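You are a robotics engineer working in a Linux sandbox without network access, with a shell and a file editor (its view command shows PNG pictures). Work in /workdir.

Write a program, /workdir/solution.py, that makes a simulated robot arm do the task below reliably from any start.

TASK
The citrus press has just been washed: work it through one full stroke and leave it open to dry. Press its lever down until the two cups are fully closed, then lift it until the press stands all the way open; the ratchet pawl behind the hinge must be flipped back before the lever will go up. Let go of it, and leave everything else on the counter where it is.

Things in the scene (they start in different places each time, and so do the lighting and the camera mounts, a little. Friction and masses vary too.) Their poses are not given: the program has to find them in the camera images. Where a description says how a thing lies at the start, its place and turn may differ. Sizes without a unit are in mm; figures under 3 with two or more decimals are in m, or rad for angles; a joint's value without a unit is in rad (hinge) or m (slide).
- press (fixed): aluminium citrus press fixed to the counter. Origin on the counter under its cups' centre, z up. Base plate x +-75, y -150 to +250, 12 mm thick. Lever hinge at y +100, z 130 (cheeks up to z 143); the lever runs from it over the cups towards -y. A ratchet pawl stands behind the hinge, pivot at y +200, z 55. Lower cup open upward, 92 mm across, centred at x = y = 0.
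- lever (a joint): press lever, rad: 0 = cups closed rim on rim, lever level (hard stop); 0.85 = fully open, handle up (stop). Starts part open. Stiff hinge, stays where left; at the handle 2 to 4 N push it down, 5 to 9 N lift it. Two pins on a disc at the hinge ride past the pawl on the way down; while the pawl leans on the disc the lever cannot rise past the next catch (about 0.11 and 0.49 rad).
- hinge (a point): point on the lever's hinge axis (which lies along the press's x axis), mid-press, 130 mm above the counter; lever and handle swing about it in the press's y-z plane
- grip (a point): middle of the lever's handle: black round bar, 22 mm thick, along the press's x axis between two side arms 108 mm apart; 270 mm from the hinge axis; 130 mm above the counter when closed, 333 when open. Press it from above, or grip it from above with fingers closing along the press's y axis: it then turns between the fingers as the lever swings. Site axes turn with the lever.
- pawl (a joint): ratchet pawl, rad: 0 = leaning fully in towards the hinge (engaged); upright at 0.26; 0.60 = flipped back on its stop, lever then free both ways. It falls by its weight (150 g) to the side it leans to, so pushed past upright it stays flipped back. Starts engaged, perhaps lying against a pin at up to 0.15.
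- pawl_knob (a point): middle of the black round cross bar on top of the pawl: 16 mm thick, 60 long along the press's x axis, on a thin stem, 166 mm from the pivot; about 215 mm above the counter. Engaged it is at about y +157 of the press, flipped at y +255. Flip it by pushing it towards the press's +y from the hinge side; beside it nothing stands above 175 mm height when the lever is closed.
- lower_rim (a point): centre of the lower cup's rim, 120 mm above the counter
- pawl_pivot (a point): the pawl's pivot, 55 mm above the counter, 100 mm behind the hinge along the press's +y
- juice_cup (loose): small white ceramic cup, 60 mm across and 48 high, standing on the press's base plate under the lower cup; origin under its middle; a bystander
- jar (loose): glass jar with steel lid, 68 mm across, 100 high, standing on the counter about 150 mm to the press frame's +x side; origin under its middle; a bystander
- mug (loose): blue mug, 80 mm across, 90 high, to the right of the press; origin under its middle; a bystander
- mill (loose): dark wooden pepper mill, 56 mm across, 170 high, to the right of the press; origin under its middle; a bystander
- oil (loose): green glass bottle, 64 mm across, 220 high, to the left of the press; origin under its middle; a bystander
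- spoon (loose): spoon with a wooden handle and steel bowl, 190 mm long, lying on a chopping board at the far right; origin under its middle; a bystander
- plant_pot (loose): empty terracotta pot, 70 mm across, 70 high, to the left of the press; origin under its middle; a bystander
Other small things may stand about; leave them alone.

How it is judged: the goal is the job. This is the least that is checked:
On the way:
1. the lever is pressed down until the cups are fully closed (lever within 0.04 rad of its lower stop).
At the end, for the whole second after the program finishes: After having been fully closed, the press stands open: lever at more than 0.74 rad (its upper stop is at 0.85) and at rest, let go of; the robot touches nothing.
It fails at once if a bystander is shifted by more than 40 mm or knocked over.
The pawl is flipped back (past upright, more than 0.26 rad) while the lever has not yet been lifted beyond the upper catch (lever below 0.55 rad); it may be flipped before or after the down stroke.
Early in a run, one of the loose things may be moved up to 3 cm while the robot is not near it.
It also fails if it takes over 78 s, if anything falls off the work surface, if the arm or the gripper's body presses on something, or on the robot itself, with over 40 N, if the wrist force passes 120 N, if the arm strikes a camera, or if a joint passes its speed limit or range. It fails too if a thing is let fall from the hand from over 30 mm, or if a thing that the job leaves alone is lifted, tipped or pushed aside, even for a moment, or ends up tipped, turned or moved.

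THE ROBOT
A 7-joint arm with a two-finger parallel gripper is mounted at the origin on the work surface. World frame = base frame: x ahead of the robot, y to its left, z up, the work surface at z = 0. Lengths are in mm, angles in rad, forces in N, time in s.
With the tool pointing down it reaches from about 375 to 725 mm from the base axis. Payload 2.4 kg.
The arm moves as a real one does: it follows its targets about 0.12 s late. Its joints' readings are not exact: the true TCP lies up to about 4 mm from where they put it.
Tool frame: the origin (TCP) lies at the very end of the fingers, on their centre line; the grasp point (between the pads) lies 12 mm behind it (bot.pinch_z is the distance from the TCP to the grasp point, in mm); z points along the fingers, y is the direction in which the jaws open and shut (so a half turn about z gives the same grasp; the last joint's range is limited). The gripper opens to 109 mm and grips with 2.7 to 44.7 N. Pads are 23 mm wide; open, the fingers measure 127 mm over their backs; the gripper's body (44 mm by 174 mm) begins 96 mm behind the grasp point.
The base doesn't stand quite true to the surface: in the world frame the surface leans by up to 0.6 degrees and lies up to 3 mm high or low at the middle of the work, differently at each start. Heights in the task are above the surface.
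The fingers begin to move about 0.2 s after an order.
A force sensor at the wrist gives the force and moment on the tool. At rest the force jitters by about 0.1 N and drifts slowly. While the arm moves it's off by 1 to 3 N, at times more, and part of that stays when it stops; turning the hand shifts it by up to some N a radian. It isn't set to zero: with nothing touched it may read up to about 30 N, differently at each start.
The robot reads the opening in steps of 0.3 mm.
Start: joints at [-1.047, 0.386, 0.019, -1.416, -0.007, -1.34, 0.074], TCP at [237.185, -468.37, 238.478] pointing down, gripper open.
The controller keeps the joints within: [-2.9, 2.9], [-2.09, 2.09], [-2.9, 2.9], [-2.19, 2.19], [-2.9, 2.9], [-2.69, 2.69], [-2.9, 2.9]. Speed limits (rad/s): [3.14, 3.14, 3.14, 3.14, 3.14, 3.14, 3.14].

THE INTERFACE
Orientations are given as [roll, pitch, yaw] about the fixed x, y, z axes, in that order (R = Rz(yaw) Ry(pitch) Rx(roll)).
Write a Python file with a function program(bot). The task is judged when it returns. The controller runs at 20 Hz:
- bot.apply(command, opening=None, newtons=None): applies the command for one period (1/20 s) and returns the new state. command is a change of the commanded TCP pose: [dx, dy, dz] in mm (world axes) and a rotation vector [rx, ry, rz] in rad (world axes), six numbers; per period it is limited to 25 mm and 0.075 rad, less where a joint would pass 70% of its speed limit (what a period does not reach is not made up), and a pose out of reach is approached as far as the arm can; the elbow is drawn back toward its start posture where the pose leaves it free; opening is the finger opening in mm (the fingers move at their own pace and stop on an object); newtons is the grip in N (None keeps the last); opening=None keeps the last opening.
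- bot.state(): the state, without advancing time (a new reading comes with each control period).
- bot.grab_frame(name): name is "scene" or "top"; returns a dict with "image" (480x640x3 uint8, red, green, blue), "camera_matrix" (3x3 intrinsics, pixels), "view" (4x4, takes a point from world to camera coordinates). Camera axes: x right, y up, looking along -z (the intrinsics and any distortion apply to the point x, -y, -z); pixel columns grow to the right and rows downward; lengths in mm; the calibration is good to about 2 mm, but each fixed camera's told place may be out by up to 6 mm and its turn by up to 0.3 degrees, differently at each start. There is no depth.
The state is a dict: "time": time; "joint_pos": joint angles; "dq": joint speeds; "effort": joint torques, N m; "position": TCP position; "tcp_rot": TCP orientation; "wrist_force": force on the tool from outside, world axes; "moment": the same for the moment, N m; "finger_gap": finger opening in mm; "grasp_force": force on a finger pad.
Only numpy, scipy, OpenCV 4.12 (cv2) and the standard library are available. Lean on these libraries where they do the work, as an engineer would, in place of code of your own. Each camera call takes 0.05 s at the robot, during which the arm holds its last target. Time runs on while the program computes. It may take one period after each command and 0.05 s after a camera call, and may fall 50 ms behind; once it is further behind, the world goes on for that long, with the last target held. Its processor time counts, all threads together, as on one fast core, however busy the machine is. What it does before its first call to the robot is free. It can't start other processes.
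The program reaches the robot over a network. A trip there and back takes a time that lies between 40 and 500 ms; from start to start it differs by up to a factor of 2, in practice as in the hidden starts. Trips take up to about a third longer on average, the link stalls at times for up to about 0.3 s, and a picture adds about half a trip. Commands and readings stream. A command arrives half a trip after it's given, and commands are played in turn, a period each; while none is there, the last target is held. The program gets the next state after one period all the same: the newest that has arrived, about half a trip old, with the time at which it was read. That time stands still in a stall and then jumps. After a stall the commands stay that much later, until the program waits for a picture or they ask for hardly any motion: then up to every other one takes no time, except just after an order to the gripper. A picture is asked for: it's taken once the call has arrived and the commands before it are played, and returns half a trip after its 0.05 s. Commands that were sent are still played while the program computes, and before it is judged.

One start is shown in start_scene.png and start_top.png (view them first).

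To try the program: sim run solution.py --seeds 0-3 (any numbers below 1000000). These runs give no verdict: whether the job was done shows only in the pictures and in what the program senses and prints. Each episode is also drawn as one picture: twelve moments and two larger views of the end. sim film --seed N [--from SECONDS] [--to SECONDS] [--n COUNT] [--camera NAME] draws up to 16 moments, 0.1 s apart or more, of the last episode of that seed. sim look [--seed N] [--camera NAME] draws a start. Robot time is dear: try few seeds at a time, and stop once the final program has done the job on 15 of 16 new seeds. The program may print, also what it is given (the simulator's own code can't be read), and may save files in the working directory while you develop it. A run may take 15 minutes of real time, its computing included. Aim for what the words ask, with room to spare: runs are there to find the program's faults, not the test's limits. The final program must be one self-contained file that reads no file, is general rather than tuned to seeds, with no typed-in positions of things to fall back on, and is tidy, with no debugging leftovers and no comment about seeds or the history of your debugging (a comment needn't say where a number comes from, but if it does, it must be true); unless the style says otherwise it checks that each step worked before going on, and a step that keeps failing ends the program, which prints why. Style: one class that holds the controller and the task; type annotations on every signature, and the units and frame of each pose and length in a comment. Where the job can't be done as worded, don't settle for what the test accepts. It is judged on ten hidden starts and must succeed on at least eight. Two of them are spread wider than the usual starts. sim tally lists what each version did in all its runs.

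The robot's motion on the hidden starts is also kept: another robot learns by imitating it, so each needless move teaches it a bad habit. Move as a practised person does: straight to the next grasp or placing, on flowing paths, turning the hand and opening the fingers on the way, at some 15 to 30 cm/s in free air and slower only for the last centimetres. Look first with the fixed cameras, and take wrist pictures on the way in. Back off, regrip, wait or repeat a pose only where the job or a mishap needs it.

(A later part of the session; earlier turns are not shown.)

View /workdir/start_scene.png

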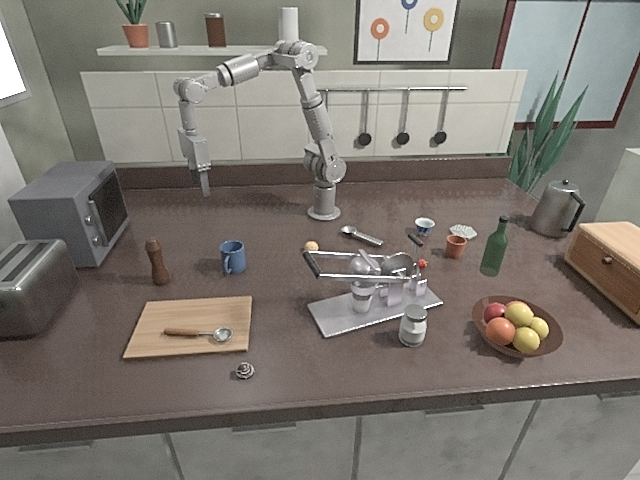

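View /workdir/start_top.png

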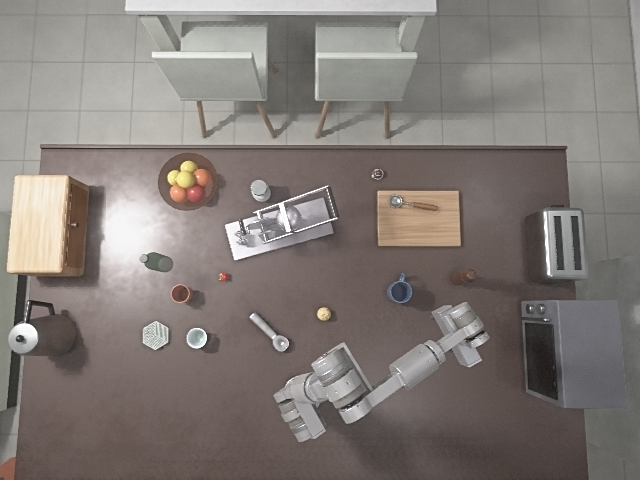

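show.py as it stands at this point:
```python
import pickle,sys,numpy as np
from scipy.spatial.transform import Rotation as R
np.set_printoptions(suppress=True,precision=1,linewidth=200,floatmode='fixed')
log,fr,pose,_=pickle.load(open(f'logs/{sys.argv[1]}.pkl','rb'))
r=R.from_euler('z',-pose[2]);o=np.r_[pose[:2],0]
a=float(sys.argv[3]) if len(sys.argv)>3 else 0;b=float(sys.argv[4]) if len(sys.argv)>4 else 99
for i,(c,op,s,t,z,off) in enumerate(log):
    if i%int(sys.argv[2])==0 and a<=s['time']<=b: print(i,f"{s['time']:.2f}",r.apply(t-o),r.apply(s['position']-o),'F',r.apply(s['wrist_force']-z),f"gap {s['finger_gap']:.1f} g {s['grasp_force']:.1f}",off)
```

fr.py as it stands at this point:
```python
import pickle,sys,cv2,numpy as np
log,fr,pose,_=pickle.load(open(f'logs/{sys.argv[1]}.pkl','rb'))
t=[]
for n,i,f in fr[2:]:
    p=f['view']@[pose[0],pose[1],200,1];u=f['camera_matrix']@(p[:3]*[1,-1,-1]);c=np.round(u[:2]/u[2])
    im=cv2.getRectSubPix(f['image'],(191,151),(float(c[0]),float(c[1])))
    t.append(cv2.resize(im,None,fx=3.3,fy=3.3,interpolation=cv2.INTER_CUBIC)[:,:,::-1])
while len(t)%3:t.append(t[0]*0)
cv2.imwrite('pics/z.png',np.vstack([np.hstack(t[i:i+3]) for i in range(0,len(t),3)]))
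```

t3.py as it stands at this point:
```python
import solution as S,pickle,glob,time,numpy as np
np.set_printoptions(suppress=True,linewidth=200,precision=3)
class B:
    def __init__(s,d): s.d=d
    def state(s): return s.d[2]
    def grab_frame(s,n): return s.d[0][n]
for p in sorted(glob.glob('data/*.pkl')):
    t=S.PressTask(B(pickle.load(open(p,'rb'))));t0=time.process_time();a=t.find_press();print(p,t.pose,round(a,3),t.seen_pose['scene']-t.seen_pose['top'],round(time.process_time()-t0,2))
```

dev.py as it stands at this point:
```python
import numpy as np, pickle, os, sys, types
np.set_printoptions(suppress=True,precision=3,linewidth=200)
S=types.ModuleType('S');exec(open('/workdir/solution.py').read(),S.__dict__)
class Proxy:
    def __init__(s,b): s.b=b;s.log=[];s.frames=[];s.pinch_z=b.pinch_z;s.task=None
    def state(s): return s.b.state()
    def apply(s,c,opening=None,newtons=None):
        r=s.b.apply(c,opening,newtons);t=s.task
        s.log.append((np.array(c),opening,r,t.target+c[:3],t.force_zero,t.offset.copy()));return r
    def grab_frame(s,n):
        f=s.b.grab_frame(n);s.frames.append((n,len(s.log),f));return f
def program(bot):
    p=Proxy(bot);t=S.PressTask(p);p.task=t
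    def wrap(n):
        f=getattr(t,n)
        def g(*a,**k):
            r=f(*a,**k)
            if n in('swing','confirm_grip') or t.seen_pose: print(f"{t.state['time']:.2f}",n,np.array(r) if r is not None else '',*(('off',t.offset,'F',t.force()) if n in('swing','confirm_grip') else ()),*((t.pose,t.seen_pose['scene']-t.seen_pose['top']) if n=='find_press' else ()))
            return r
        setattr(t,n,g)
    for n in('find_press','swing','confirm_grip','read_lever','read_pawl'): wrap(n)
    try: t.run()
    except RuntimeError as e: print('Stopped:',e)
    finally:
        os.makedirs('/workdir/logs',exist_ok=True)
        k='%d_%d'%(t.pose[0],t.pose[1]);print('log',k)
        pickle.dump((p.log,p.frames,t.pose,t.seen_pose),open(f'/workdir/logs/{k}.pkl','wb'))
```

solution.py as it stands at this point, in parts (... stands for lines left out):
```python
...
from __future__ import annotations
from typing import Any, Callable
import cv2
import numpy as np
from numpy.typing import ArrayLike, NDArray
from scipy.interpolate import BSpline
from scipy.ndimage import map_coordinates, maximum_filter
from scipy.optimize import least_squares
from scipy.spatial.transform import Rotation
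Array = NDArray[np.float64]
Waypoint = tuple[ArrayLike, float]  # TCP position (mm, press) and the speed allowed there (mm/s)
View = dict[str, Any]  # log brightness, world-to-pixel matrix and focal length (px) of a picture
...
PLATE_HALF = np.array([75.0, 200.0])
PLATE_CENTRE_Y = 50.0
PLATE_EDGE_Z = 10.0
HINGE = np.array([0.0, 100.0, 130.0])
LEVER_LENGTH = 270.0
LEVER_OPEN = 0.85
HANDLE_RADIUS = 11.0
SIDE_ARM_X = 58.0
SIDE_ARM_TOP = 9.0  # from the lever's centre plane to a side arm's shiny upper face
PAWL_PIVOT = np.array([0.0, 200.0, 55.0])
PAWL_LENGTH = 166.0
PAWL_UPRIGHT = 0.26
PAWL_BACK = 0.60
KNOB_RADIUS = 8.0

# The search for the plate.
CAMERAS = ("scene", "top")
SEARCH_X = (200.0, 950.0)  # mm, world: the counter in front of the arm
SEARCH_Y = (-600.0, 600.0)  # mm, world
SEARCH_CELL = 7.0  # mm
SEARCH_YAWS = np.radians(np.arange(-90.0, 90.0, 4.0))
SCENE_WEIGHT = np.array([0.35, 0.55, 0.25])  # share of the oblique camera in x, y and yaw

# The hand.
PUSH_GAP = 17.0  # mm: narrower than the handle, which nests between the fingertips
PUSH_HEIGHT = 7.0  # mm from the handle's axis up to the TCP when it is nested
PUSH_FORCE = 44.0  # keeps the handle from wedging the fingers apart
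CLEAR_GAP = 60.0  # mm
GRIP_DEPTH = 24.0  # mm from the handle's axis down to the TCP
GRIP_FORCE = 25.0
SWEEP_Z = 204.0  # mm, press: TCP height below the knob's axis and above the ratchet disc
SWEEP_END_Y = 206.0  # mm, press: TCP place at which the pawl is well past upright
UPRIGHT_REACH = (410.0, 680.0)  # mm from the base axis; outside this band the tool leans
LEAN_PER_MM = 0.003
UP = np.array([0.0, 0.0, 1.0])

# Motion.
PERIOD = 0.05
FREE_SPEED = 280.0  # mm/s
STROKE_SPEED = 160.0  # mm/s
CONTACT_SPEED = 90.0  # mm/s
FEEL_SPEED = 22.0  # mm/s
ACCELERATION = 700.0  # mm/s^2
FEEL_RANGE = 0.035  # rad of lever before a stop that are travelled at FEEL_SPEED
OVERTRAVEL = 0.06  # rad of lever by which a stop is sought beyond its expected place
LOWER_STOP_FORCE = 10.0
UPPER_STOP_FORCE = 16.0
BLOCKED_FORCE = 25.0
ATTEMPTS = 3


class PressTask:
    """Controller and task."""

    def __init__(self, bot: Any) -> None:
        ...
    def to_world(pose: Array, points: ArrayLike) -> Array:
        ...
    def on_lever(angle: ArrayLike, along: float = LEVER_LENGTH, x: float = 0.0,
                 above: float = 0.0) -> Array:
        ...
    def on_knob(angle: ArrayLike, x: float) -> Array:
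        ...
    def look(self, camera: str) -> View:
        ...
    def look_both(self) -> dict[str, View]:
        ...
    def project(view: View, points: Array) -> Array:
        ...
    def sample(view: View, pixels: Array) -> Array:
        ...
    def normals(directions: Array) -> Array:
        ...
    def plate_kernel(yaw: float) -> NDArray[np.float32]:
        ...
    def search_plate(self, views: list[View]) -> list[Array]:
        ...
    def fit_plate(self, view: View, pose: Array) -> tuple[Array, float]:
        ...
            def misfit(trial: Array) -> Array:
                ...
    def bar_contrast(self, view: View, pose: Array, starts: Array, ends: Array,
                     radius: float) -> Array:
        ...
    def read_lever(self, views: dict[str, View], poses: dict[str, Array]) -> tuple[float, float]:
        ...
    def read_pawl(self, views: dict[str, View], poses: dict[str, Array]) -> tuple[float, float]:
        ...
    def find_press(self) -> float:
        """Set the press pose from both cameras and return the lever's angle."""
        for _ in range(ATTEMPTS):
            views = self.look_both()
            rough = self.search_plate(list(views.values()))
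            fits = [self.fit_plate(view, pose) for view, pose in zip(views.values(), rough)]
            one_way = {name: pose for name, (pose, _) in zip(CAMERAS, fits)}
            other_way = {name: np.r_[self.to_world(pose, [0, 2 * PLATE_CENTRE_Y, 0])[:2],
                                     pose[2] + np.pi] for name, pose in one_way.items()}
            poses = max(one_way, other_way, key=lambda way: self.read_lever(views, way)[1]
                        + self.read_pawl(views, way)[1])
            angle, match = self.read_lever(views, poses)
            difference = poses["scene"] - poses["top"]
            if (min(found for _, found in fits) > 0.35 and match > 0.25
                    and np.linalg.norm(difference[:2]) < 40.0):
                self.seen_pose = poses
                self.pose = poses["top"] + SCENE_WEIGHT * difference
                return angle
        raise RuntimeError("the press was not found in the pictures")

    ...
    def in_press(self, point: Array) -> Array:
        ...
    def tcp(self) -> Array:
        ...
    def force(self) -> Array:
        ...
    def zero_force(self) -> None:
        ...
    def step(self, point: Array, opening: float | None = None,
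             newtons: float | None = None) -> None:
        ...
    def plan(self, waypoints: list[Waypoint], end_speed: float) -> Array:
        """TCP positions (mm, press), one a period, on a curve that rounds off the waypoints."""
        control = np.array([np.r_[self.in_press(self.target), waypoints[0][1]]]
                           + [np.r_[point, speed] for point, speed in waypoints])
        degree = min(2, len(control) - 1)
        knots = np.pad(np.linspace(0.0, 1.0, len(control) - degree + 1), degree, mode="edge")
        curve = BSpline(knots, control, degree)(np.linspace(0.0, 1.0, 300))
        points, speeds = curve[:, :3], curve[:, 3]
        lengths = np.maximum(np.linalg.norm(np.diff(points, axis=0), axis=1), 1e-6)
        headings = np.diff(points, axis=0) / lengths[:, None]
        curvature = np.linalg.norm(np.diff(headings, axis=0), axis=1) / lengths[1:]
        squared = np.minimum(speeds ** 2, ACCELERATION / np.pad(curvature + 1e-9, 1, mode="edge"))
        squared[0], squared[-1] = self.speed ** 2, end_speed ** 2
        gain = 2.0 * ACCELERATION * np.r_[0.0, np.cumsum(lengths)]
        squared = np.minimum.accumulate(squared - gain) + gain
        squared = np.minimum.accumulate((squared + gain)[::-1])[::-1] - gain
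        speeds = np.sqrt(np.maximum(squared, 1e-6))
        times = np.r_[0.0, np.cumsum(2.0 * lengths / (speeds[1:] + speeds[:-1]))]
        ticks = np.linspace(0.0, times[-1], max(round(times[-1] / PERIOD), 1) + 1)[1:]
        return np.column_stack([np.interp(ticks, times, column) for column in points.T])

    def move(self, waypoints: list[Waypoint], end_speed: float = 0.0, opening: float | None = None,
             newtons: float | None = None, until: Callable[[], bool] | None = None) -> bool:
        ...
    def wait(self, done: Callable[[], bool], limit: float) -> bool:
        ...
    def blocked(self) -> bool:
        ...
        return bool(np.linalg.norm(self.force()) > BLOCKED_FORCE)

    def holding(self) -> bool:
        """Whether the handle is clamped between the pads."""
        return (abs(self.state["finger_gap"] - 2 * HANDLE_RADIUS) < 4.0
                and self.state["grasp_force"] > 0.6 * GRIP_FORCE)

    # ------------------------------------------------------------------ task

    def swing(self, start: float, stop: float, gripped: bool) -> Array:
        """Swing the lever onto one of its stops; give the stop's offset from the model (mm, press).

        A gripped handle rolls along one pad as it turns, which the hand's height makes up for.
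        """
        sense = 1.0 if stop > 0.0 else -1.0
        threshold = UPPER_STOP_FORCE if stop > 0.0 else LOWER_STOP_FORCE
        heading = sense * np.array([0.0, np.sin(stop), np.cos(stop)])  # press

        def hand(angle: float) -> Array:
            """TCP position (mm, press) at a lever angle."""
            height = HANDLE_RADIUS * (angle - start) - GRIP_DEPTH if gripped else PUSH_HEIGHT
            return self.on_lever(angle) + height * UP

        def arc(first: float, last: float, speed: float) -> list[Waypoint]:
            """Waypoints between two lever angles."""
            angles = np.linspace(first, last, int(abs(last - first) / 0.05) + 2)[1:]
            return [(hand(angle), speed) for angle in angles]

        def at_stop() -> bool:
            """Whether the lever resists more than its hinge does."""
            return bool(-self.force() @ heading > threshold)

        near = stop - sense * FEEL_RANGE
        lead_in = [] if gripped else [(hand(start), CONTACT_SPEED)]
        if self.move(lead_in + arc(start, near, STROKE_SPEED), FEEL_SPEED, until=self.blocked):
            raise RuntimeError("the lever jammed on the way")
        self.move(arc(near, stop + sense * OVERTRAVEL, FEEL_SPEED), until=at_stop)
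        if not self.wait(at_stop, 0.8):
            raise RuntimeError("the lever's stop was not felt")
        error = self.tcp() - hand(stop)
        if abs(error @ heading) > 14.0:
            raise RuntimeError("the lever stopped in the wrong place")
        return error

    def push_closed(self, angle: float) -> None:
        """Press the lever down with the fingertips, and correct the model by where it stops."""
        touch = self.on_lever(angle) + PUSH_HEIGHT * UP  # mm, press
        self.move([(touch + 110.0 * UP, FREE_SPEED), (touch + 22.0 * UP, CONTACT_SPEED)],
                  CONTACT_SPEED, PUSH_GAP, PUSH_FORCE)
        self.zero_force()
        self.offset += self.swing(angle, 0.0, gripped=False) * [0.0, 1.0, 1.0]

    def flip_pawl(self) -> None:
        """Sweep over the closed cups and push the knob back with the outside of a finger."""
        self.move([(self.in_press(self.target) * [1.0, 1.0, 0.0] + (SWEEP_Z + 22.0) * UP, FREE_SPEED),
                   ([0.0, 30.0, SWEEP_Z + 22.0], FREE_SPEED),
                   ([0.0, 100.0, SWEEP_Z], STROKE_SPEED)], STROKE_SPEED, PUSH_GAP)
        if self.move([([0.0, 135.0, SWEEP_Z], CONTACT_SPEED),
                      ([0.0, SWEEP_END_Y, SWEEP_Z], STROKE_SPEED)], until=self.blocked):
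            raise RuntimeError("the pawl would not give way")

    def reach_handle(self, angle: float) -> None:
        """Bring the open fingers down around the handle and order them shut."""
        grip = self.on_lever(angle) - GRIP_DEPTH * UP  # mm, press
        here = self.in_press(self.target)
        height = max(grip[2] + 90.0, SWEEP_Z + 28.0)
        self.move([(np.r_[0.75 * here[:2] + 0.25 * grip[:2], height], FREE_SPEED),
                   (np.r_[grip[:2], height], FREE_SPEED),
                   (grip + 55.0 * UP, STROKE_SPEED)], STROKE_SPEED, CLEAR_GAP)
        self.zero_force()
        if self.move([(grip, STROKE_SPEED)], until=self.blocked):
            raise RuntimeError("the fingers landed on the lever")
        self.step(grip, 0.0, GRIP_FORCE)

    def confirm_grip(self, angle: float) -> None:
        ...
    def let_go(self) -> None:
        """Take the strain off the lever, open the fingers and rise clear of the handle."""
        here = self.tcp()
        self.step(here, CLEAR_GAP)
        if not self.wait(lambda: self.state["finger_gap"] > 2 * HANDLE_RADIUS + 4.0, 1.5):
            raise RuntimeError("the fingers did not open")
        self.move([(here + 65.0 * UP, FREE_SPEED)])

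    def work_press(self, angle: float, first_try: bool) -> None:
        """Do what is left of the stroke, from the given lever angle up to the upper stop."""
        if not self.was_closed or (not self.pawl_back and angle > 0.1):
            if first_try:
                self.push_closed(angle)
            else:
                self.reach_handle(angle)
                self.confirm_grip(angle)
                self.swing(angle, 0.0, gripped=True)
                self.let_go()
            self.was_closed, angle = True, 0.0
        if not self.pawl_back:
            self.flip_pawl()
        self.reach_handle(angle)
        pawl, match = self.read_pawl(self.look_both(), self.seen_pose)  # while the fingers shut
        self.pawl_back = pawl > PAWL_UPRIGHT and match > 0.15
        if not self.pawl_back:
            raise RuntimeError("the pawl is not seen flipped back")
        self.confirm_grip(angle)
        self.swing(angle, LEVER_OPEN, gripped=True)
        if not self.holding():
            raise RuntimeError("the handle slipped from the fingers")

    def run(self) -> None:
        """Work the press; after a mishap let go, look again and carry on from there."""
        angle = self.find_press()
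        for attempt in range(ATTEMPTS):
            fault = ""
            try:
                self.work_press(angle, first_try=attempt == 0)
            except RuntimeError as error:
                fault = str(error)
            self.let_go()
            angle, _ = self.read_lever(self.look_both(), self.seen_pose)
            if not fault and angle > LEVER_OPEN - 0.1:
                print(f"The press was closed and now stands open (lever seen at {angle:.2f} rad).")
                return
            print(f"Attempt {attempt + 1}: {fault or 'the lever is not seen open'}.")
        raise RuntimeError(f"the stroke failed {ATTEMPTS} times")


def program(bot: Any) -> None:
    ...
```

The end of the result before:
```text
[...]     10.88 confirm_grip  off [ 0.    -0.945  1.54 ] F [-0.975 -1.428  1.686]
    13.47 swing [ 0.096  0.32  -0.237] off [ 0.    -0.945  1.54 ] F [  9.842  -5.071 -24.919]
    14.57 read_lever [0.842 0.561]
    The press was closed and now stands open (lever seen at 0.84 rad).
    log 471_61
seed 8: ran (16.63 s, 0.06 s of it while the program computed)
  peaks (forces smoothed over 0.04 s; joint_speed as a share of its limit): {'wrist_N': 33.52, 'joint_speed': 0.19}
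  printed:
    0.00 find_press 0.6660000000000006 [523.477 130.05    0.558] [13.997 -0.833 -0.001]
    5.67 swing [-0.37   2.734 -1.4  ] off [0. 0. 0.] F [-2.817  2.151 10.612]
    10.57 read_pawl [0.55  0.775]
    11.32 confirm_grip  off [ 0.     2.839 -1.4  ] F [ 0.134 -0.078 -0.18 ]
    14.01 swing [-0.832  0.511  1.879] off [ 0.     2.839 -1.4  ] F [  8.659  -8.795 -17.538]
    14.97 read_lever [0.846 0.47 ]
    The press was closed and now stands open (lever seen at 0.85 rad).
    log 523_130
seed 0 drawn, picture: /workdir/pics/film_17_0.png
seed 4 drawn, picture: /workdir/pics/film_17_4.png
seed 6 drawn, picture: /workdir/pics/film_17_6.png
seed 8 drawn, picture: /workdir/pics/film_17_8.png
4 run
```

```bash
cd /workdir; python3 show.py 580_9 2 3.0; python3 fr.py 580_9
```

View /workdir/pics/film_17_4.png

```text
50 3.02 [  -0.0 -131.8  273.3] [   0.1 -129.8  303.7] F [ 0.1 -0.2 -0.4] gap 17.0 g 0.0 [0.0 0.0 0.0]
52 3.12 [  -0.0 -137.7  265.1] [   0.2 -130.3  294.1] F [-0.1  0.8  0.2] gap 17.0 g 0.0 [0.0 0.0 0.0]
54 3.23 [   0.0 -145.7  249.3] [   0.2 -131.6  284.4] F [1.1 0.5 2.1] gap 17.0 g 0.4 [0.0 0.0 0.0]
56 3.33 [  -0.0 -151.9  234.5] [   0.1 -137.0  275.9] F [ 1.4 -0.2  4.4] gap 17.0 g 1.5 [0.0 0.0 0.0]
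58 3.42 [   0.0 -157.3  219.4] [   0.2 -144.0  264.1] F [ 1.5 -0.0  3.0] gap 17.0 g 1.5 [0.0 0.0 0.0]
60 3.52 [  -0.0 -161.7  204.1] [   0.1 -151.2  250.3] F [-0.7 -1.4  3.8] gap 17.0 g 1.4 [0.0 0.0 0.0]
62 3.62 [   0.0 -165.2  188.5] [   0.1 -157.8  235.6] F [-0.8 -0.7  3.1] gap 17.0 g 1.2 [0.0 0.0 0.0]
64 3.73 [   0.0 -167.8  172.7] [   0.1 -163.5  220.5] F [ 0.4 -1.3  4.6] gap 17.0 g 1.4 [0.0 0.0 0.0]
66 3.83 [  -0.0 -169.4  156.8] [   0.1 -168.3  205.2] F [-0.4 -1.6  3.5] gap 17.0 g 1.4 [0.0 0.0 0.0]
68 3.92 [   0.0 -169.9  146.7] [   0.1 -172.1  189.5] F [-0.7 -1.4  2.4] gap 17.0 g 1.3 [0.0 0.0 0.0]
70 3.97 [  -0.0 -170.0  144.5] [   0.1 -173.5  182.9] F [-0.3 -2.1  2.1] gap 17.0 g 1.3 [0.0 0.0 0.0]
72 3.97 [   0.0 -169.9  143.2] [   0.1 -173.5  182.9] F [-0.3 -2.1  2.1] gap 17.0 g 1.3 [0.0 0.0 0.0]
74 4.22 [   0.0 -169.9  141.0] [   0.1 -176.4  154.7] F [ 0.5 -1.9  1.6] gap 17.0 g 0.9 [0.0 0.0 0.0]
76 4.33 [   0.0 -169.9  138.9] [  -0.1 -171.9  152.8] F [ 0.9 -1.9 -0.0] gap 17.0 g 0.0 [0.0 0.0 0.0]
78 4.42 [   0.0 -169.9  136.7] [  -0.2 -167.5  149.0] F [ 0.8 -1.1  1.9] gap 17.0 g 0.9 [0.0 0.0 0.0]
80 4.53 [  -0.0 -169.8  134.5] [  -0.1 -168.1  146.4] F [-0.0  1.8  1.6] gap 17.0 g 1.3 [0.0 0.0 0.0]
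82 4.62 [  -0.0 -169.8  132.4] [  -0.2 -168.1  144.1] F [ 0.5 -0.5  1.7] gap 17.0 g 1.2 [0.0 0.0 0.0]
84 4.72 [   0.0 -169.8  130.2] [  -0.1 -168.3  141.9] F [0.2 1.1 1.7] gap 17.0 g 1.1 [0.0 0.0 0.0]
86 4.83 [  -0.0 -169.7  128.0] [  -0.1 -168.5  139.6] F [-0.0  1.9  4.4] gap 17.0 g 2.3 [0.0 0.0 0.0]
88 4.92 [  -0.0 -169.7  125.9] [  -0.1 -168.5  139.2] F [-1.7  2.5 14.0] gap 17.0 g 5.4 [0.0 0.0 0.0]
90 5.03 [  -0.0 -169.6  133.0] [   0.0 -168.5  139.0] F [-4.7  2.5 23.3] gap 17.0 g 8.4 [0.0 1.5 2.2]
92 5.12 [  -0.0 -168.8  147.3] [   0.1 -168.6  138.7] F [-7.5  2.4 32.6] gap 17.0 g 11.2 [0.0 1.5 2.2]
94 5.22 [  -0.0 -165.2  168.3] [   0.2 -168.5  138.5] F [-10.5   2.0  39.4] gap 17.0 g 13.5 [0.0 1.5 2.2]
96 5.33 [  -0.0 -154.7  193.4] [   0.2 -168.5  138.5] F [-10.1   2.0  38.5] gap 17.0 g 13.2 [0.0 1.5 2.2]
98 5.42 [   0.0 -139.4  209.9] [   0.2 -168.5  138.5] F [-8.7  2.1 36.1] gap 17.0 g 12.6 [0.0 1.5 2.2]
100 5.53 [  -0.0 -119.0  221.5] [  -0.0 -168.4  140.0] F [ 0.7  1.5 -2.0] gap 17.0 g 0.2 [0.0 1.5 2.2]
102 5.62 [ -0.0 -91.8 228.4] [  -3.2 -170.3  151.3] F [ 0.0  0.3 -1.4] gap 17.0 g 0.0 [0.0 1.5 2.2]
104 5.72 [ -0.0 -62.7 229.3] [  -1.3 -169.3  172.1] F [ 1.3 -2.0  0.8] gap 17.0 g 0.0 [0.0 1.5 2.2]
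106 5.83 [  0.0 -34.6 227.8] [  -1.1 -157.6  192.1] F [ 0.6 -1.2  0.2] gap 17.0 g 0.0 [0.0 1.5 2.2]
108 5.92 [  0.0  -7.1 226.2] [  -1.0 -139.3  207.6] F [ 0.5 -1.7 -0.8] gap 17.0 g 0.0 [0.0 1.5 2.2]
110 6.03 [ -0.0  19.2 223.6] [  -0.7 -116.6  220.1] F [ 0.6 -0.9  0.2] gap 17.0 g 0.0 [0.0 1.5 2.2]
112 6.12 [  0.0  43.7 220.1] [ -0.5 -90.0 225.9] F [ 0.0 -0.8 -0.8] gap 17.0 g 0.0 [0.0 1.5 2.2]
114 6.22 [ -0.0  65.9 215.9] [ -0.4 -62.0 227.1] F [ 0.8  1.0 -0.1] gap 17.0 g 0.0 [0.0 1.5 2.2]
116 6.32 [  0.0  85.4 211.2] [ -0.1 -36.4 226.5] F [-0.1 -0.8 -0.3] gap 17.0 g 0.0 [0.0 1.5 2.2]
118 6.42 [ -0.0 102.2 206.2] [  0.8  -6.3 224.6] F [ 0.5  0.3 -1.9] gap 17.0 g 0.0 [0.0 1.5 2.2]
120 6.53 [  0.0 110.4 206.2] [  0.5  20.0 221.7] F [ 0.9  0.6 -0.4] gap 17.0 g 0.0 [0.0 1.5 2.2]
122 6.62 [ -0.0 119.5 206.2] [ -0.3  45.1 218.1] F [ 0.3  0.4 -0.5] gap 17.0 g 0.0 [0.0 1.5 2.2]
124 6.72 [  0.0 129.0 206.2] [ -0.8  65.6 214.1] F [ 0.0  0.5 -0.7] gap 17.0 g 0.0 [0.0 1.5 2.2]
126 6.82 [ -0.0 138.9 206.2] [ -0.7  84.5 209.5] F [-0.0  0.9 -1.3] gap 17.0 g 0.0 [0.0 1.5 2.2]
128 6.92 [ -0.0 149.5 206.2] [ -1.2 100.5 205.9] F [ 0.4  1.2 -0.2] gap 17.0 g 0.0 [0.0 1.5 2.2]
130 7.02 [  0.0 160.8 206.2] [ -0.4 109.7 206.3] F [ 0.8  0.4 -0.2] gap 17.0 g 0.0 [0.0 1.5 2.2]
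132 7.12 [ -0.0 173.0 206.2] [  0.0 120.1 207.0] F [ 0.9 -0.3 -1.1] gap 17.0 g 0.0 [0.0 1.5 2.2]
134 7.22 [ -0.0 186.3 206.2] [  0.2 129.8 207.3] F [ 0.2 -0.4 -0.5] gap 17.0 g 0.0 [0.0 1.5 2.2]
136 7.33 [ -0.0 200.8 206.2] [ -0.5 138.6 207.4] F [-0.1  0.2  0.3] gap 17.0 g 0.6 [0.0 1.5 2.2]
138 7.42 [  0.0 208.3 206.2] [  0.8 148.1 207.5] F [-0.2 -0.3 -0.1] gap 17.0 g 0.2 [0.0 1.5 2.2]
140 7.53 [  0.0 208.4 206.2] [  1.9 158.8 207.3] F [ 0.8 -0.3  0.3] gap 17.0 g 0.1 [0.0 1.5 2.2]
142 7.62 [  0.0 201.8 207.9] [  2.1 172.9 206.9] F [ 0.6  0.4 -0.2] gap 17.0 g 0.0 [0.0 1.5 2.2]
144 7.72 [  0.0 188.3 211.6] [  0.0 187.2 207.1] F [ 0.8  0.5 -0.2] gap 17.0 g 0.1 [0.0 1.5 2.2]
146 7.83 [  0.0 168.2 216.4] [ -2.2 201.1 207.5] F [ 1.0 -0.1 -0.6] gap 17.0 g 0.0 [0.0 1.5 2.2]
148 7.92 [  0.0 141.1 221.8] [ -3.2 207.4 207.7] F [-0.3  1.2 -0.5] gap 17.0 g 0.0 [0.0 1.5 2.2]
150 8.03 [  0.0 112.6 226.1] [ -2.2 205.3 208.3] F [-0.1  0.6 -0.3] gap 17.0 g 0.0 [0.0 1.5 2.2]
152 8.12 [  0.0  85.0 229.3] [ -2.2 197.3 210.5] F [ 0.5  0.2 -0.9] gap 23.9 g 0.0 [0.0 1.5 2.2]
154 8.22 [ -0.0  57.2 231.6] [ -1.5 183.7 213.4] F [0.1 0.3 0.3] gap 36.6 g 0.0 [0.0 1.5 2.2]
156 8.32 [  0.0  29.4 233.2] [  0.5 162.0 216.0] F [-0.2  1.2 -0.9] gap 52.4 g 0.0 [0.0 1.5 2.2]
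158 8.43 [ -0.0   1.6 234.1] [  1.5 135.3 221.6] F [-1.2 -0.5 -0.5] gap 59.0 g 0.0 [0.0 1.5 2.2]
160 8.53 [ -0.0 -26.2 234.4] [  1.9 107.7 226.3] F [-1.0 -1.3 -1.1] gap 59.9 g 0.0 [0.0 1.5 2.2]
162 8.62 [  0.0 -54.0 233.9] [  2.1  79.8 229.6] F [ 0.3 -0.8 -0.8] gap 59.9 g 0.0 [0.0 1.5 2.2]
164 8.72 [ -0.0 -81.5 231.5] [  2.2  51.9 231.9] F [ 0.1  0.7 -0.3] gap 59.9 g 0.0 [0.0 1.5 2.2]
166 8.82 [   0.0 -108.1  226.6] [  2.3  23.9 233.5] F [ 0.2  0.8 -0.5] gap 59.9 g 0.0 [0.0 1.5 2.2]
168 8.93 [  -0.0 -132.7  218.2] [  2.3  -4.1 234.4] F [ 0.0  1.1 -0.0] gap 59.9 g 0.0 [0.0 1.5 2.2]
170 9.03 [   0.0 -153.0  205.2] [  2.3 -32.0 234.5] F [ 0.1  0.3 -0.5] gap 59.9 g 0.0 [0.0 1.5 2.2]
172 9.12 [  -0.0 -164.4  189.8] [  2.3 -57.6 233.6] F [ 1.1 -0.9  1.0] gap 59.9 g 0.0 [0.0 1.5 2.2]
174 9.22 [   0.0 -169.6  171.6] [  2.3 -85.3 230.7] F [0.8 0.0 0.7] gap 59.9 g 0.0 [0.0 1.5 2.2]
176 9.32 [  -0.0 -169.0  155.0] [   2.2 -114.9  224.5] F [0.0 0.2 1.0] gap 59.9 g 0.0 [0.0 1.5 2.2]
178 9.43 [  -0.0 -168.5  138.8] [   2.5 -139.2  214.9] F [ 0.1 -0.1 -1.0] gap 59.9 g 0.0 [0.0 1.5 2.2]
180 9.53 [  -0.0 -168.5  122.5] [   2.2 -156.2  202.3] F [ 0.8 -0.7 -1.2] gap 59.9 g 0.0 [0.0 1.5 2.2]
182 9.62 [  -0.0 -168.5  110.0] [   2.3 -166.6  188.0] F [ 0.8 -0.5 -0.7] gap 59.9 g 0.0 [0.0 1.5 2.2]
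184 9.72 [  -0.0 -168.5  106.4] [   2.2 -170.8  171.2] F [ 0.0 -0.3 -0.9] gap 59.9 g 0.0 [0.0 1.5 2.2]
186 9.82 [  -0.0 -168.5  108.2] [   2.2 -171.4  154.7] F [ 0.6 -0.8 -1.4] gap 59.9 g 0.0 [0.0 1.5 2.2]
188 10.58 [  -0.0 -168.5  108.2] [   0.2 -169.6  109.7] F [ 0.2 -0.8 -1.2] gap 23.6 g 1.0 [0.0 1.5 2.2]
190 10.68 [  -0.0 -168.4  110.5] [   0.2 -168.3  109.6] F [ 0.4 -1.9 -0.2] gap 20.7 g 25.0 [0.0 1.7 2.2]
192 10.78 [  -0.0 -168.0  120.8] [   0.2 -168.3  109.6] F [ 0.4 -1.8 -0.3] gap 20.7 g 25.0 [0.0 1.7 2.2]
194 10.88 [   0.0 -166.9  138.4] [   0.2 -168.3  109.6] F [-0.0 -1.0  0.3] gap 20.7 g 25.0 [0.0 1.7 2.2]
196 10.98 [   0.0 -164.7  154.8] [   0.1 -168.3  111.7] F [  5.3   3.0 -10.4] gap 20.7 g 25.0 [0.0 1.7 2.2]
198 11.08 [   0.0 -161.7  170.7] [  -0.0 -168.0  123.0] F [  5.2   1.7 -10.3] gap 20.7 g 25.2 [0.0 1.7 2.2]
200 11.18 [   0.0 -157.8  186.5] [   0.0 -166.8  138.1] F [  5.4   0.4 -11.5] gap 20.7 g 25.7 [0.0 1.7 2.2]
202 11.28 [  -0.0 -153.0  202.0] [  -0.0 -164.8  153.0] F [  4.9   1.0 -11.3] gap 20.7 g 25.4 [0.0 1.7 2.2]
204 11.38 [   0.0 -147.4  217.3] [  -0.1 -161.8  168.3] F [  3.4   1.9 -12.0] gap 20.7 g 25.3 [0.0 1.7 2.2]
206 11.48 [   0.0 -140.9  232.2] [  -0.2 -157.9  183.8] F [  5.3   2.4 -13.3] gap 20.7 g 25.4 [0.0 1.7 2.2]
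208 11.58 [  -0.0 -133.6  246.7] [  -0.2 -153.0  199.1] F [  4.6   1.4 -12.9] gap 21.0 g 25.6 [0.0 1.7 2.2]
210 11.68 [  -0.0 -125.5  260.8] [  -0.3 -147.2  214.1] F [  4.9   1.5 -12.4] gap 20.7 g 25.4 [0.0 1.7 2.2]
212 11.78 [   0.0 -116.6  274.4] [  -0.4 -140.5  228.7] F [  5.1   1.9 -12.5] gap 20.7 g 25.4 [0.0 1.7 2.2]
214 11.88 [   0.0 -106.9  287.5] [  -0.4 -133.0  242.9] F [  3.4   1.0 -12.4] gap 20.7 g 25.3 [0.0 1.7 2.2]
216 11.98 [ -0.0 -96.5 300.0] [  -0.5 -124.7  256.7] F [  5.1   1.9 -13.3] gap 21.0 g 25.5 [0.0 1.7 2.2]
218 12.08 [ -0.0 -86.4 310.8] [  -0.6 -115.4  270.3] F [  5.4   2.6 -15.1] gap 21.0 g 25.5 [0.0 1.7 2.2]
220 12.18 [ -0.0 -82.3 314.9] [  -0.6 -104.2  284.5] F [  5.4   4.2 -15.8] gap 21.0 g 25.5 [0.0 1.7 2.2]
222 12.28 [ -0.0 -81.9 315.2] [ -0.7 -93.2 296.8] F [  6.0   5.1 -16.9] gap 21.0 g 25.6 [0.0 1.7 2.2]
224 12.38 [  0.0 -80.3 316.7] [ -0.7 -84.7 305.3] F [  6.9   4.7 -17.2] gap 21.0 g 25.8 [0.0 1.7 2.2]
226 12.48 [ -0.0 -78.7 318.3] [ -0.8 -80.5 309.5] F [  6.3   5.0 -19.2] gap 21.0 g 25.7 [0.0 1.7 2.2]
228 12.58 [ -0.0 -77.0 319.8] [ -0.8 -78.5 311.4] F [  6.8   5.1 -19.9] gap 21.0 g 25.7 [0.0 1.7 2.2]
230 12.68 [ -0.0 -75.4 321.3] [ -0.8 -76.9 312.9] F [  7.1   5.4 -20.0] gap 21.0 g 25.7 [0.0 1.7 2.2]
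232 12.78 [ -0.0 -73.7 322.8] [ -0.9 -75.3 314.3] F [  7.1   5.0 -21.5] gap 21.0 g 25.8 [0.0 1.7 2.2]
234 12.88 [ -0.0 -72.1 324.3] [ -1.0 -75.3 314.4] F [  7.7   2.6 -26.8] gap 21.0 g 25.9 [0.0 1.7 2.2]
236 12.98 [ -2.0 -78.5 304.6] [ -1.0 -75.3 314.4] F [  7.0   2.9 -30.4] gap 21.0 g 25.9 [0.0 1.7 2.2]
238 13.08 [ -1.0 -75.3 314.4] [ -1.1 -75.3 314.5] F [  6.9   1.4 -35.2] gap 21.0 g 26.0 [0.0 1.7 2.2]
240 13.18 [ -1.0 -75.3 314.4] [ -1.0 -75.4 314.2] F [ 2.0  1.2 -8.7] gap 21.0 g 25.3 [0.0 1.7 2.2]
242 13.28 [ -1.0 -75.3 314.4] [ -0.8 -75.3 314.2] F [ 1.3  0.2 -4.3] gap 21.6 g 3.1 [0.0 1.7 2.2]
244 13.38 [ -1.0 -75.3 314.4] [ -1.3 -76.0 316.6] F [-0.3  0.0 -1.0] gap 32.3 g 0.0 [0.0 1.7 2.2]
246 13.48 [ -1.0 -75.3 320.7] [ -1.5 -76.2 316.8] F [ 0.1 -0.1 -1.4] gap 46.7 g 0.0 [0.0 1.7 2.2]
248 13.57 [ -1.0 -75.3 335.2] [ -1.4 -76.1 316.5] F [ 0.2 -0.1 -1.7] gap 57.3 g 0.0 [0.0 1.7 2.2]
250 13.68 [ -1.0 -75.3 356.8] [ -1.7 -76.2 317.3] F [-0.5  0.3 -2.3] gap 59.6 g 0.0 [0.0 1.7 2.2]
252 13.78 [ -1.0 -75.3 373.1] [ -2.1 -76.3 325.3] F [-0.3 -0.6 -2.0] gap 59.9 g 0.0 [0.0 1.7 2.2]
254 13.88 [ -1.0 -75.3 380.3] [ -1.9 -76.1 340.8] F [ 0.2 -0.0 -2.4] gap 59.9 g 0.0 [0.0 1.7 2.2]
256 13.98 [ -1.0 -75.3 380.3] [ -1.7 -76.0 359.9] F [-0.3  0.4  0.1] gap 59.9 g 0.0 [0.0 1.7 2.2]
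```

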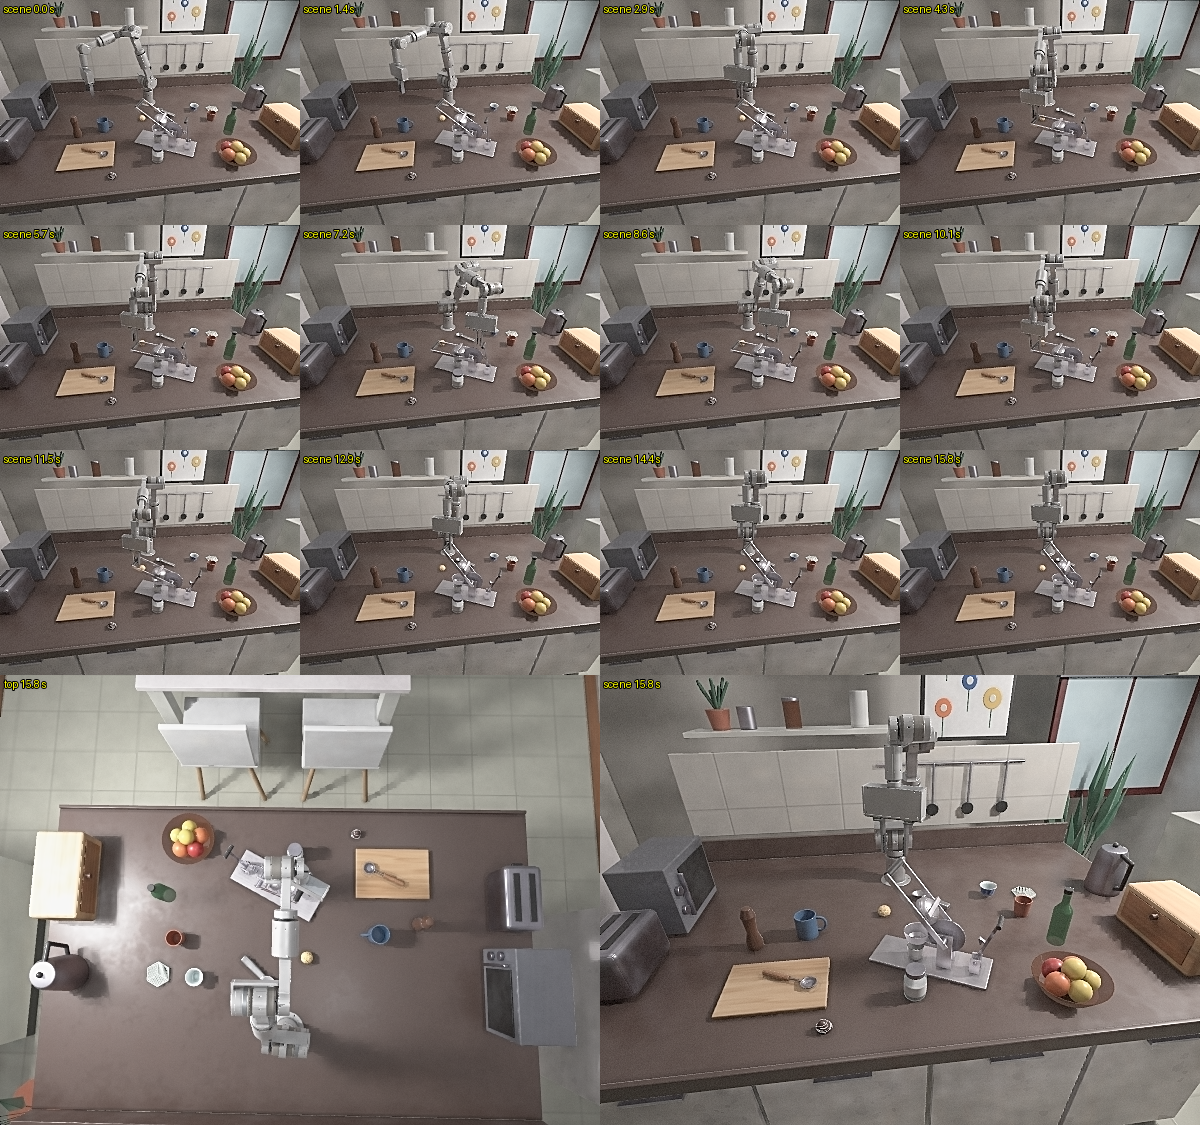

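```bash
cd /workdir; cat > t4.py <<'E'
import solution as S,pickle,glob,numpy as np
from solution import *
class B:
    def __init__(s,d): s.d=d
    def state(s): return dict(position=[1,1,1.],tcp_rot=[0,0,0],wrist_force=[0,0,0])
    def grab_frame(s,n): return s.d[n]
def rep(name,t,v):
    a=np.arange(-.05,.91,.004);P=t.seen_pose
    H=[-t.bar_contrast(v[n],P[n],t.on_lever(a,x=-48.),t.on_lever(a,x=48.),11) for n in v]
    A=[t.bar_contrast(v['scene'],P['scene'],t.on_lever(a,130,x,9),t.on_lever(a,260,x,9),3) for x in(-58,58)]
    W=[t.bar_contrast(v['scene'],P['scene'],t.on_lever(a,130,x,1),t.on_lever(a,260,x,1),9) for x in(-58,58)]
    o=name
    for L in(H+A,H+W,H+A+W):
        s=np.mean(L,0);i=s.argmax();o+=f' | {a[i]:.3f} {s[i]:.2f} {s[abs(a-a[i])>.09].max():.2f}'
    print(o,'  pawl %.2f %.2f'%t.read_pawl(v,P))
for p in sorted(glob.glob('data/*.pkl')):
    t=S.PressTask(B(pickle.load(open(p,'rb'))[0]));t.find_press();rep(p[5:],t,t.look_both())
for p in sorted(glob.glob('logs/*.pkl')):
    log,fr,pose,seen=pickle.load(open(p,'rb'))
    for k,f in(('start',fr[:2]),('grip',fr[2:4]),('end',fr[-2:])):
        t=S.PressTask(B({n:x for n,_,x in f}));t.seen_pose=seen;rep(f'{p[5:-4]:9}{k:6}',t,t.look_both())
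E
python3 t4.py
```

```text
000.pkl | 0.634 0.60 0.11 | 0.642 0.28 0.10 | 0.642 0.45 0.08   pawl 0.05 0.86
001.pkl | 0.406 0.71 0.09 | 0.422 0.63 0.11 | 0.410 0.64 0.07   pawl -0.02 0.65
002.pkl | 0.330 0.66 0.23 | 0.346 0.53 0.38 | 0.338 0.63 0.24   pawl -0.01 0.87
003.pkl | 0.526 0.64 0.14 | 0.538 0.37 0.20 | 0.538 0.55 0.12   pawl 0.06 0.90
004.pkl | 0.558 0.60 0.17 | 0.578 0.41 0.23 | 0.562 0.52 0.17   pawl 0.08 0.71
005.pkl | 0.306 0.67 0.12 | 0.322 0.53 0.14 | 0.314 0.65 0.07   pawl 0.00 0.86
006.pkl | 0.414 0.58 0.17 | 0.426 0.32 0.20 | 0.426 0.52 0.13   pawl -0.02 0.88
007.pkl | 0.702 0.70 0.23 | 0.726 0.33 0.25 | 0.714 0.45 0.18   pawl 0.00 0.87
008.pkl | 0.666 0.53 0.16 | 0.366 0.16 0.14 | 0.670 0.16 0.11   pawl 0.02 0.87
009.pkl | 0.590 0.80 0.23 | 0.606 0.60 0.30 | 0.594 0.62 0.22   pawl 0.07 0.91
010.pkl | 0.354 0.73 0.24 | 0.374 0.50 0.29 | 0.362 0.60 0.19   pawl -0.01 0.89
011.pkl | 0.502 0.45 0.04 | 0.514 0.43 0.07 | 0.506 0.53 0.05   pawl 0.07 0.57
471_61   start  | 0.702 0.70 0.23 | 0.726 0.33 0.25 | 0.714 0.45 0.18   pawl 0.00 0.87
471_61   grip   | -0.006 0.52 0.07 | 0.034 0.34 0.08 | 0.002 0.41 0.06   pawl 0.59 0.72
471_61   end    | 0.842 0.56 0.10 | 0.854 0.30 0.15 | 0.846 0.36 0.10   pawl 0.59 0.72
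512_88   start  | 0.406 0.71 0.09 | 0.422 0.63 0.11 | 0.410 0.64 0.07   pawl -0.02 0.65
512_88   grip   | -0.014 0.59 0.20 | 0.010 0.58 0.08 | -0.010 0.65 0.08   pawl -0.02 0.69
512_88   end    | 0.798 0.31 0.16 | 0.810 0.43 0.20 | 0.802 0.38 0.15   pawl 0.56 0.64
523_130  start  | 0.666 0.53 0.16 | 0.366 0.16 0.14 | 0.670 0.16 0.11   pawl 0.02 0.87
523_130  grip   | -0.014 0.41 0.07 | -0.002 0.29 0.10 | -0.010 0.39 0.07   pawl 0.55 0.78
523_130  end    | 0.846 0.47 0.15 | 0.834 0.38 0.16 | 0.846 0.31 0.12   pawl 0.55 0.76
553_43   start  | 0.634 0.60 0.11 | 0.642 0.28 0.10 | 0.642 0.45 0.08   pawl 0.05 0.86
553_43   grip   | -0.002 0.45 0.09 | 0.010 0.27 0.14 | 0.006 0.41 0.09   pawl 0.58 0.50
553_43   end    | 0.842 0.47 0.12 | 0.854 0.24 0.11 | 0.854 0.31 0.08   pawl 0.58 0.51
580_9    start  | 0.558 0.60 0.17 | 0.578 0.41 0.23 | 0.562 0.52 0.17   pawl 0.08 0.71
580_9    grip   | 0.006 0.45 0.09 | 0.038 0.29 0.11 | 0.010 0.36 0.09   pawl 0.58 0.65
580_9    end    | 0.850 0.57 0.14 | 0.878 0.42 0.15 | 0.858 0.52 0.10   pawl 0.59 0.63
```

```bash
cd /workdir; python3 - <<'E'
s=open('solution.py').read()
def rep(a,b):
    global s
    assert s.count(a)==1,a
    s=s.replace(a,b)
rep('''        A gripped handle rolls along one pad as it turns, which the hand's height makes up for.
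''','''        The handle rolls against the fingers as it turns; the path makes up for part of that.
''')
rep('''            height = HANDLE_RADIUS * (angle - start) - GRIP_DEPTH if gripped else PUSH_HEIGHT
            return self.on_lever(angle) + height * UP
''','''            if gripped:
                return self.on_lever(angle) + (ROLL * (angle - start) - GRIP_DEPTH) * UP
            return self.push_point(angle)
''')
rep('''    # ------------------------------------------------------------------ task

''','''    # ------------------------------------------------------------------ task

    def push_point(self, angle: float) -> Array:
        """TCP position (mm, press) with the fingertips on top of the handle at a lever angle."""
        return self.on_lever(angle) + [0.0, ROLL * angle, PUSH_HEIGHT]

''')
rep("touch = self.on_lever(angle) + PUSH_HEIGHT * UP  #","touch = self.push_point(angle)  #")
rep("GRIP_FORCE = 25.0\n","GRIP_FORCE = 25.0\nROLL = 6.5  # mm per rad of lever: how far the handle is expected to roll along the fingers\n")
rep("FEEL_RANGE = 0.035","FEEL_RANGE = 0.04")
rep("BLOCKED_FORCE = 25.0","BLOCKED_FORCE = 35.0")
rep("np.r_[self.in_press(self.target), waypoints[0][1]]]","np.r_[self.in_press(self.target), max(self.speed, waypoints[0][1])]]")
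rep('''                   ([0.0, 100.0, SWEEP_Z], STROKE_SPEED)], STROKE_SPEED, PUSH_GAP)
        if self.move([([0.0, 135.0, SWEEP_Z], CONTACT_SPEED),
                      ([0.0, SWEEP_END_Y, SWEEP_Z], STROKE_SPEED)], until=self.blocked):
''','''                   ([0.0, 85.0, SWEEP_Z], FREE_SPEED),
                   ([0.0, 115.0, SWEEP_Z], SWEEP_SPEED)], SWEEP_SPEED, PUSH_GAP)
        if self.move([([0.0, SWEEP_END_Y, SWEEP_Z], SWEEP_SPEED)], until=self.blocked):
''')
rep("CONTACT_SPEED = 90.0","SWEEP_SPEED = 120.0  # mm/s\nCONTACT_SPEED = 90.0")
rep('''        self.move([(self.in_press(self.target) * [1.0, 1.0, 0.0] + (SWEEP_Z + 22.0) * UP, FREE_SPEED),
                   ([0.0, 30.0, SWEEP_Z + 22.0], FREE_SPEED),
''','''        x, y, _ = self.in_press(self.target)
        self.move([([x, y, TRAVEL_Z], FREE_SPEED),
                   ([0.0, 30.0, TRAVEL_Z], FREE_SPEED),
''')
rep("SWEEP_Z = 204.0","TRAVEL_Z = 230.0  # mm, press: TCP height for passing over the closed press\nSWEEP_Z = 204.0")
rep("max(grip[2] + 90.0, SWEEP_Z + 28.0)","max(grip[2] + 90.0, TRAVEL_Z)")
rep('''        pawl, match = self.read_pawl(self.look_both(), self.seen_pose)  # while the fingers shut
        self.pawl_back = pawl > PAWL_UPRIGHT and match > 0.15
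''','''        self.note_pawl(self.look_both())  # while the fingers shut
''')
rep('''    def work_press''','''    def note_pawl(self, views: dict[str, View]) -> None:
        """Record which way the pawl leans in the pictures."""
        self.pawl_back = self.read_pawl(views, self.seen_pose)[0] > PAWL_UPRIGHT

    def work_press''')
rep('''            angle, _ = self.read_lever(self.look_both(), self.seen_pose)
            if not fault and angle > LEVER_OPEN - 0.1:
                print(f"The press was closed and now stands open (lever seen at {angle:.2f} rad).")
                return
            print(f"Attempt {attempt + 1}: {fault or 'the lever is not seen open'}.")
''','''            views = self.look_both()
            angle, match = self.read_lever(views, self.seen_pose)
            if match < MIN_MATCH:
                raise RuntimeError(f"{fault or 'both stops were felt'}, but the lever can't be seen")
            if not fault and angle > LEVER_OPEN - 0.08:
                print(f"The press was closed and now stands open (lever seen at {angle:.2f} rad).")
                return
            print(f"Attempt {attempt + 1}: {fault or 'the lever is not seen open'}.")
            self.note_pawl(views)
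''')
rep("match > 0.25","match > MIN_MATCH")
rep("SCENE_WEIGHT =","MIN_MATCH = 0.25  # least match at which a reading of the lever is believed\nSCENE_WEIGHT =")
open('solution.py','w').write(s)
d=open('dev.py').read()
open('inj.py','w').write(d.replace("    try: t.run()","""    fp=t.find_press
    def bad():
        a=fp();k=int(t.pose[0])
        e={512:5.,471:-13.,580:20.}.get(k,0)   # shift of the believed pose along press y
        t.pose=t.pose+[-e*np.sin(t.pose[2]),e*np.cos(t.pose[2]),0];print('injected',e)
        if k==471:
            fl=t.flip_pawl;n=[0]
            def miss():
                S.SWEEP_END_Y=150. if n[0]==0 else 206.;n[0]+=1;fl()
            t.flip_pawl=miss
        if k==512: S.UPRIGHT_REACH=(410,520)
        return a
    t.find_press=bad
    try: t.run()"""))
E
sim run inj.py --seeds 1,4,6
```

```text
seed 1: ran (15.27 s, 0.09 s of it while the program computed)
  peaks (forces smoothed over 0.04 s; joint_speed as a share of its limit): {'wrist_N': 27.74, 'joint_speed': 0.18}
  printed:
    0.00 find_press 0.4060000000000004 [512.375  88.065  -0.101] [ 13.406 -10.809  -0.001]
    injected 5.0
    4.46 swing [-0.989 -6.754  3.127] off [0. 0. 0.] F [-3.012 -5.07  15.565]
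    9.20 read_pawl [0.56  0.597]
    9.75 confirm_grip  off [  0.    -13.002   3.127] F [-0.097 -0.827 -0.203]
    12.71 swing [0.846 0.98  5.346] off [  0.    -13.002   3.127] F [  6.905  -8.373 -17.117]
    13.65 read_lever [0.822 0.323]
    The press was closed and now stands open (lever seen at 0.82 rad).
    log 512_93
seed 4: ran (16.07 s, 0.05 s of it while the program computed)
  peaks (forces smoothed over 0.04 s; joint_speed as a share of its limit): {'wrist_N': 41.01, 'joint_speed': 0.22}
  printed:
    0.00 find_press 0.5580000000000005 [580.627   9.169  -0.495] [-5.842  2.789  0.005]
    injected 20.0
    4.76 swing [ 0.403 -1.593  8.042] off [0. 0. 0.] F [-2.551 -1.521 14.867]
    9.50 read_pawl [0.59  0.644]
    10.28 confirm_grip  off [  0.    -18.476   8.042] F [ -0.183 -14.302  -0.438]
    13.23 swing [0.949 1.524 5.544] off [  0.    -18.476   8.042] F [  5.219  -5.605 -20.114]
    14.23 read_lever [0.85  0.569]
    The press was closed and now stands open (lever seen at 0.85 rad).
    log 590_26
seed 6: ran (26.55 s, 0.06 s of it while the program computed)
  peaks (forces smoothed over 0.04 s; joint_speed as a share of its limit): {'wrist_N': 43.82, 'joint_speed': 0.21}
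  printed:
    0.00 find_press 0.7020000000000006 [471.59   61.353   0.003] [0.098 4.404 0.008]
    injected -13.0
    4.94 swing [-2.102 -1.371  7.548] off [0. 0. 0.] F [-2.884 -1.414 15.557]
    9.04 read_pawl [-0.01   0.861]
    10.37 read_lever [0.082 0.55 ]
    Attempt 1: the pawl is not seen flipped back.
    10.37 read_pawl [-0.02   0.866]
    15.21 read_pawl [0.59  0.709]
    15.93 confirm_grip  off [ 0.    11.669  7.548] F [-3.511 15.645  0.694]
    20.57 read_lever [0.842 0.537]
    Attempt 2: the lever's stop was not felt.
    20.57 read_pawl [0.59  0.725]
    22.18 read_pawl [0.59  0.725]
    22.76 confirm_grip  off [ 0.    13.724  7.548] F [-0.291  2.867 -1.6  ]
    23.82 swing [-1.271 -1.354 -1.255] off [ 0.    13.724  7.548] F [  7.787  -3.409 -25.028]
    24.82 read_lever [0.842 0.544]
    The press was closed and now stands open (lever seen at 0.84 rad).
    log 471_48
seed 1 drawn, picture: /workdir/pics/film_20_1.png
seed 4 drawn, picture: /workdir/pics/film_20_4.png
seed 6 drawn, picture: /workdir/pics/film_20_6.png
3 run
```

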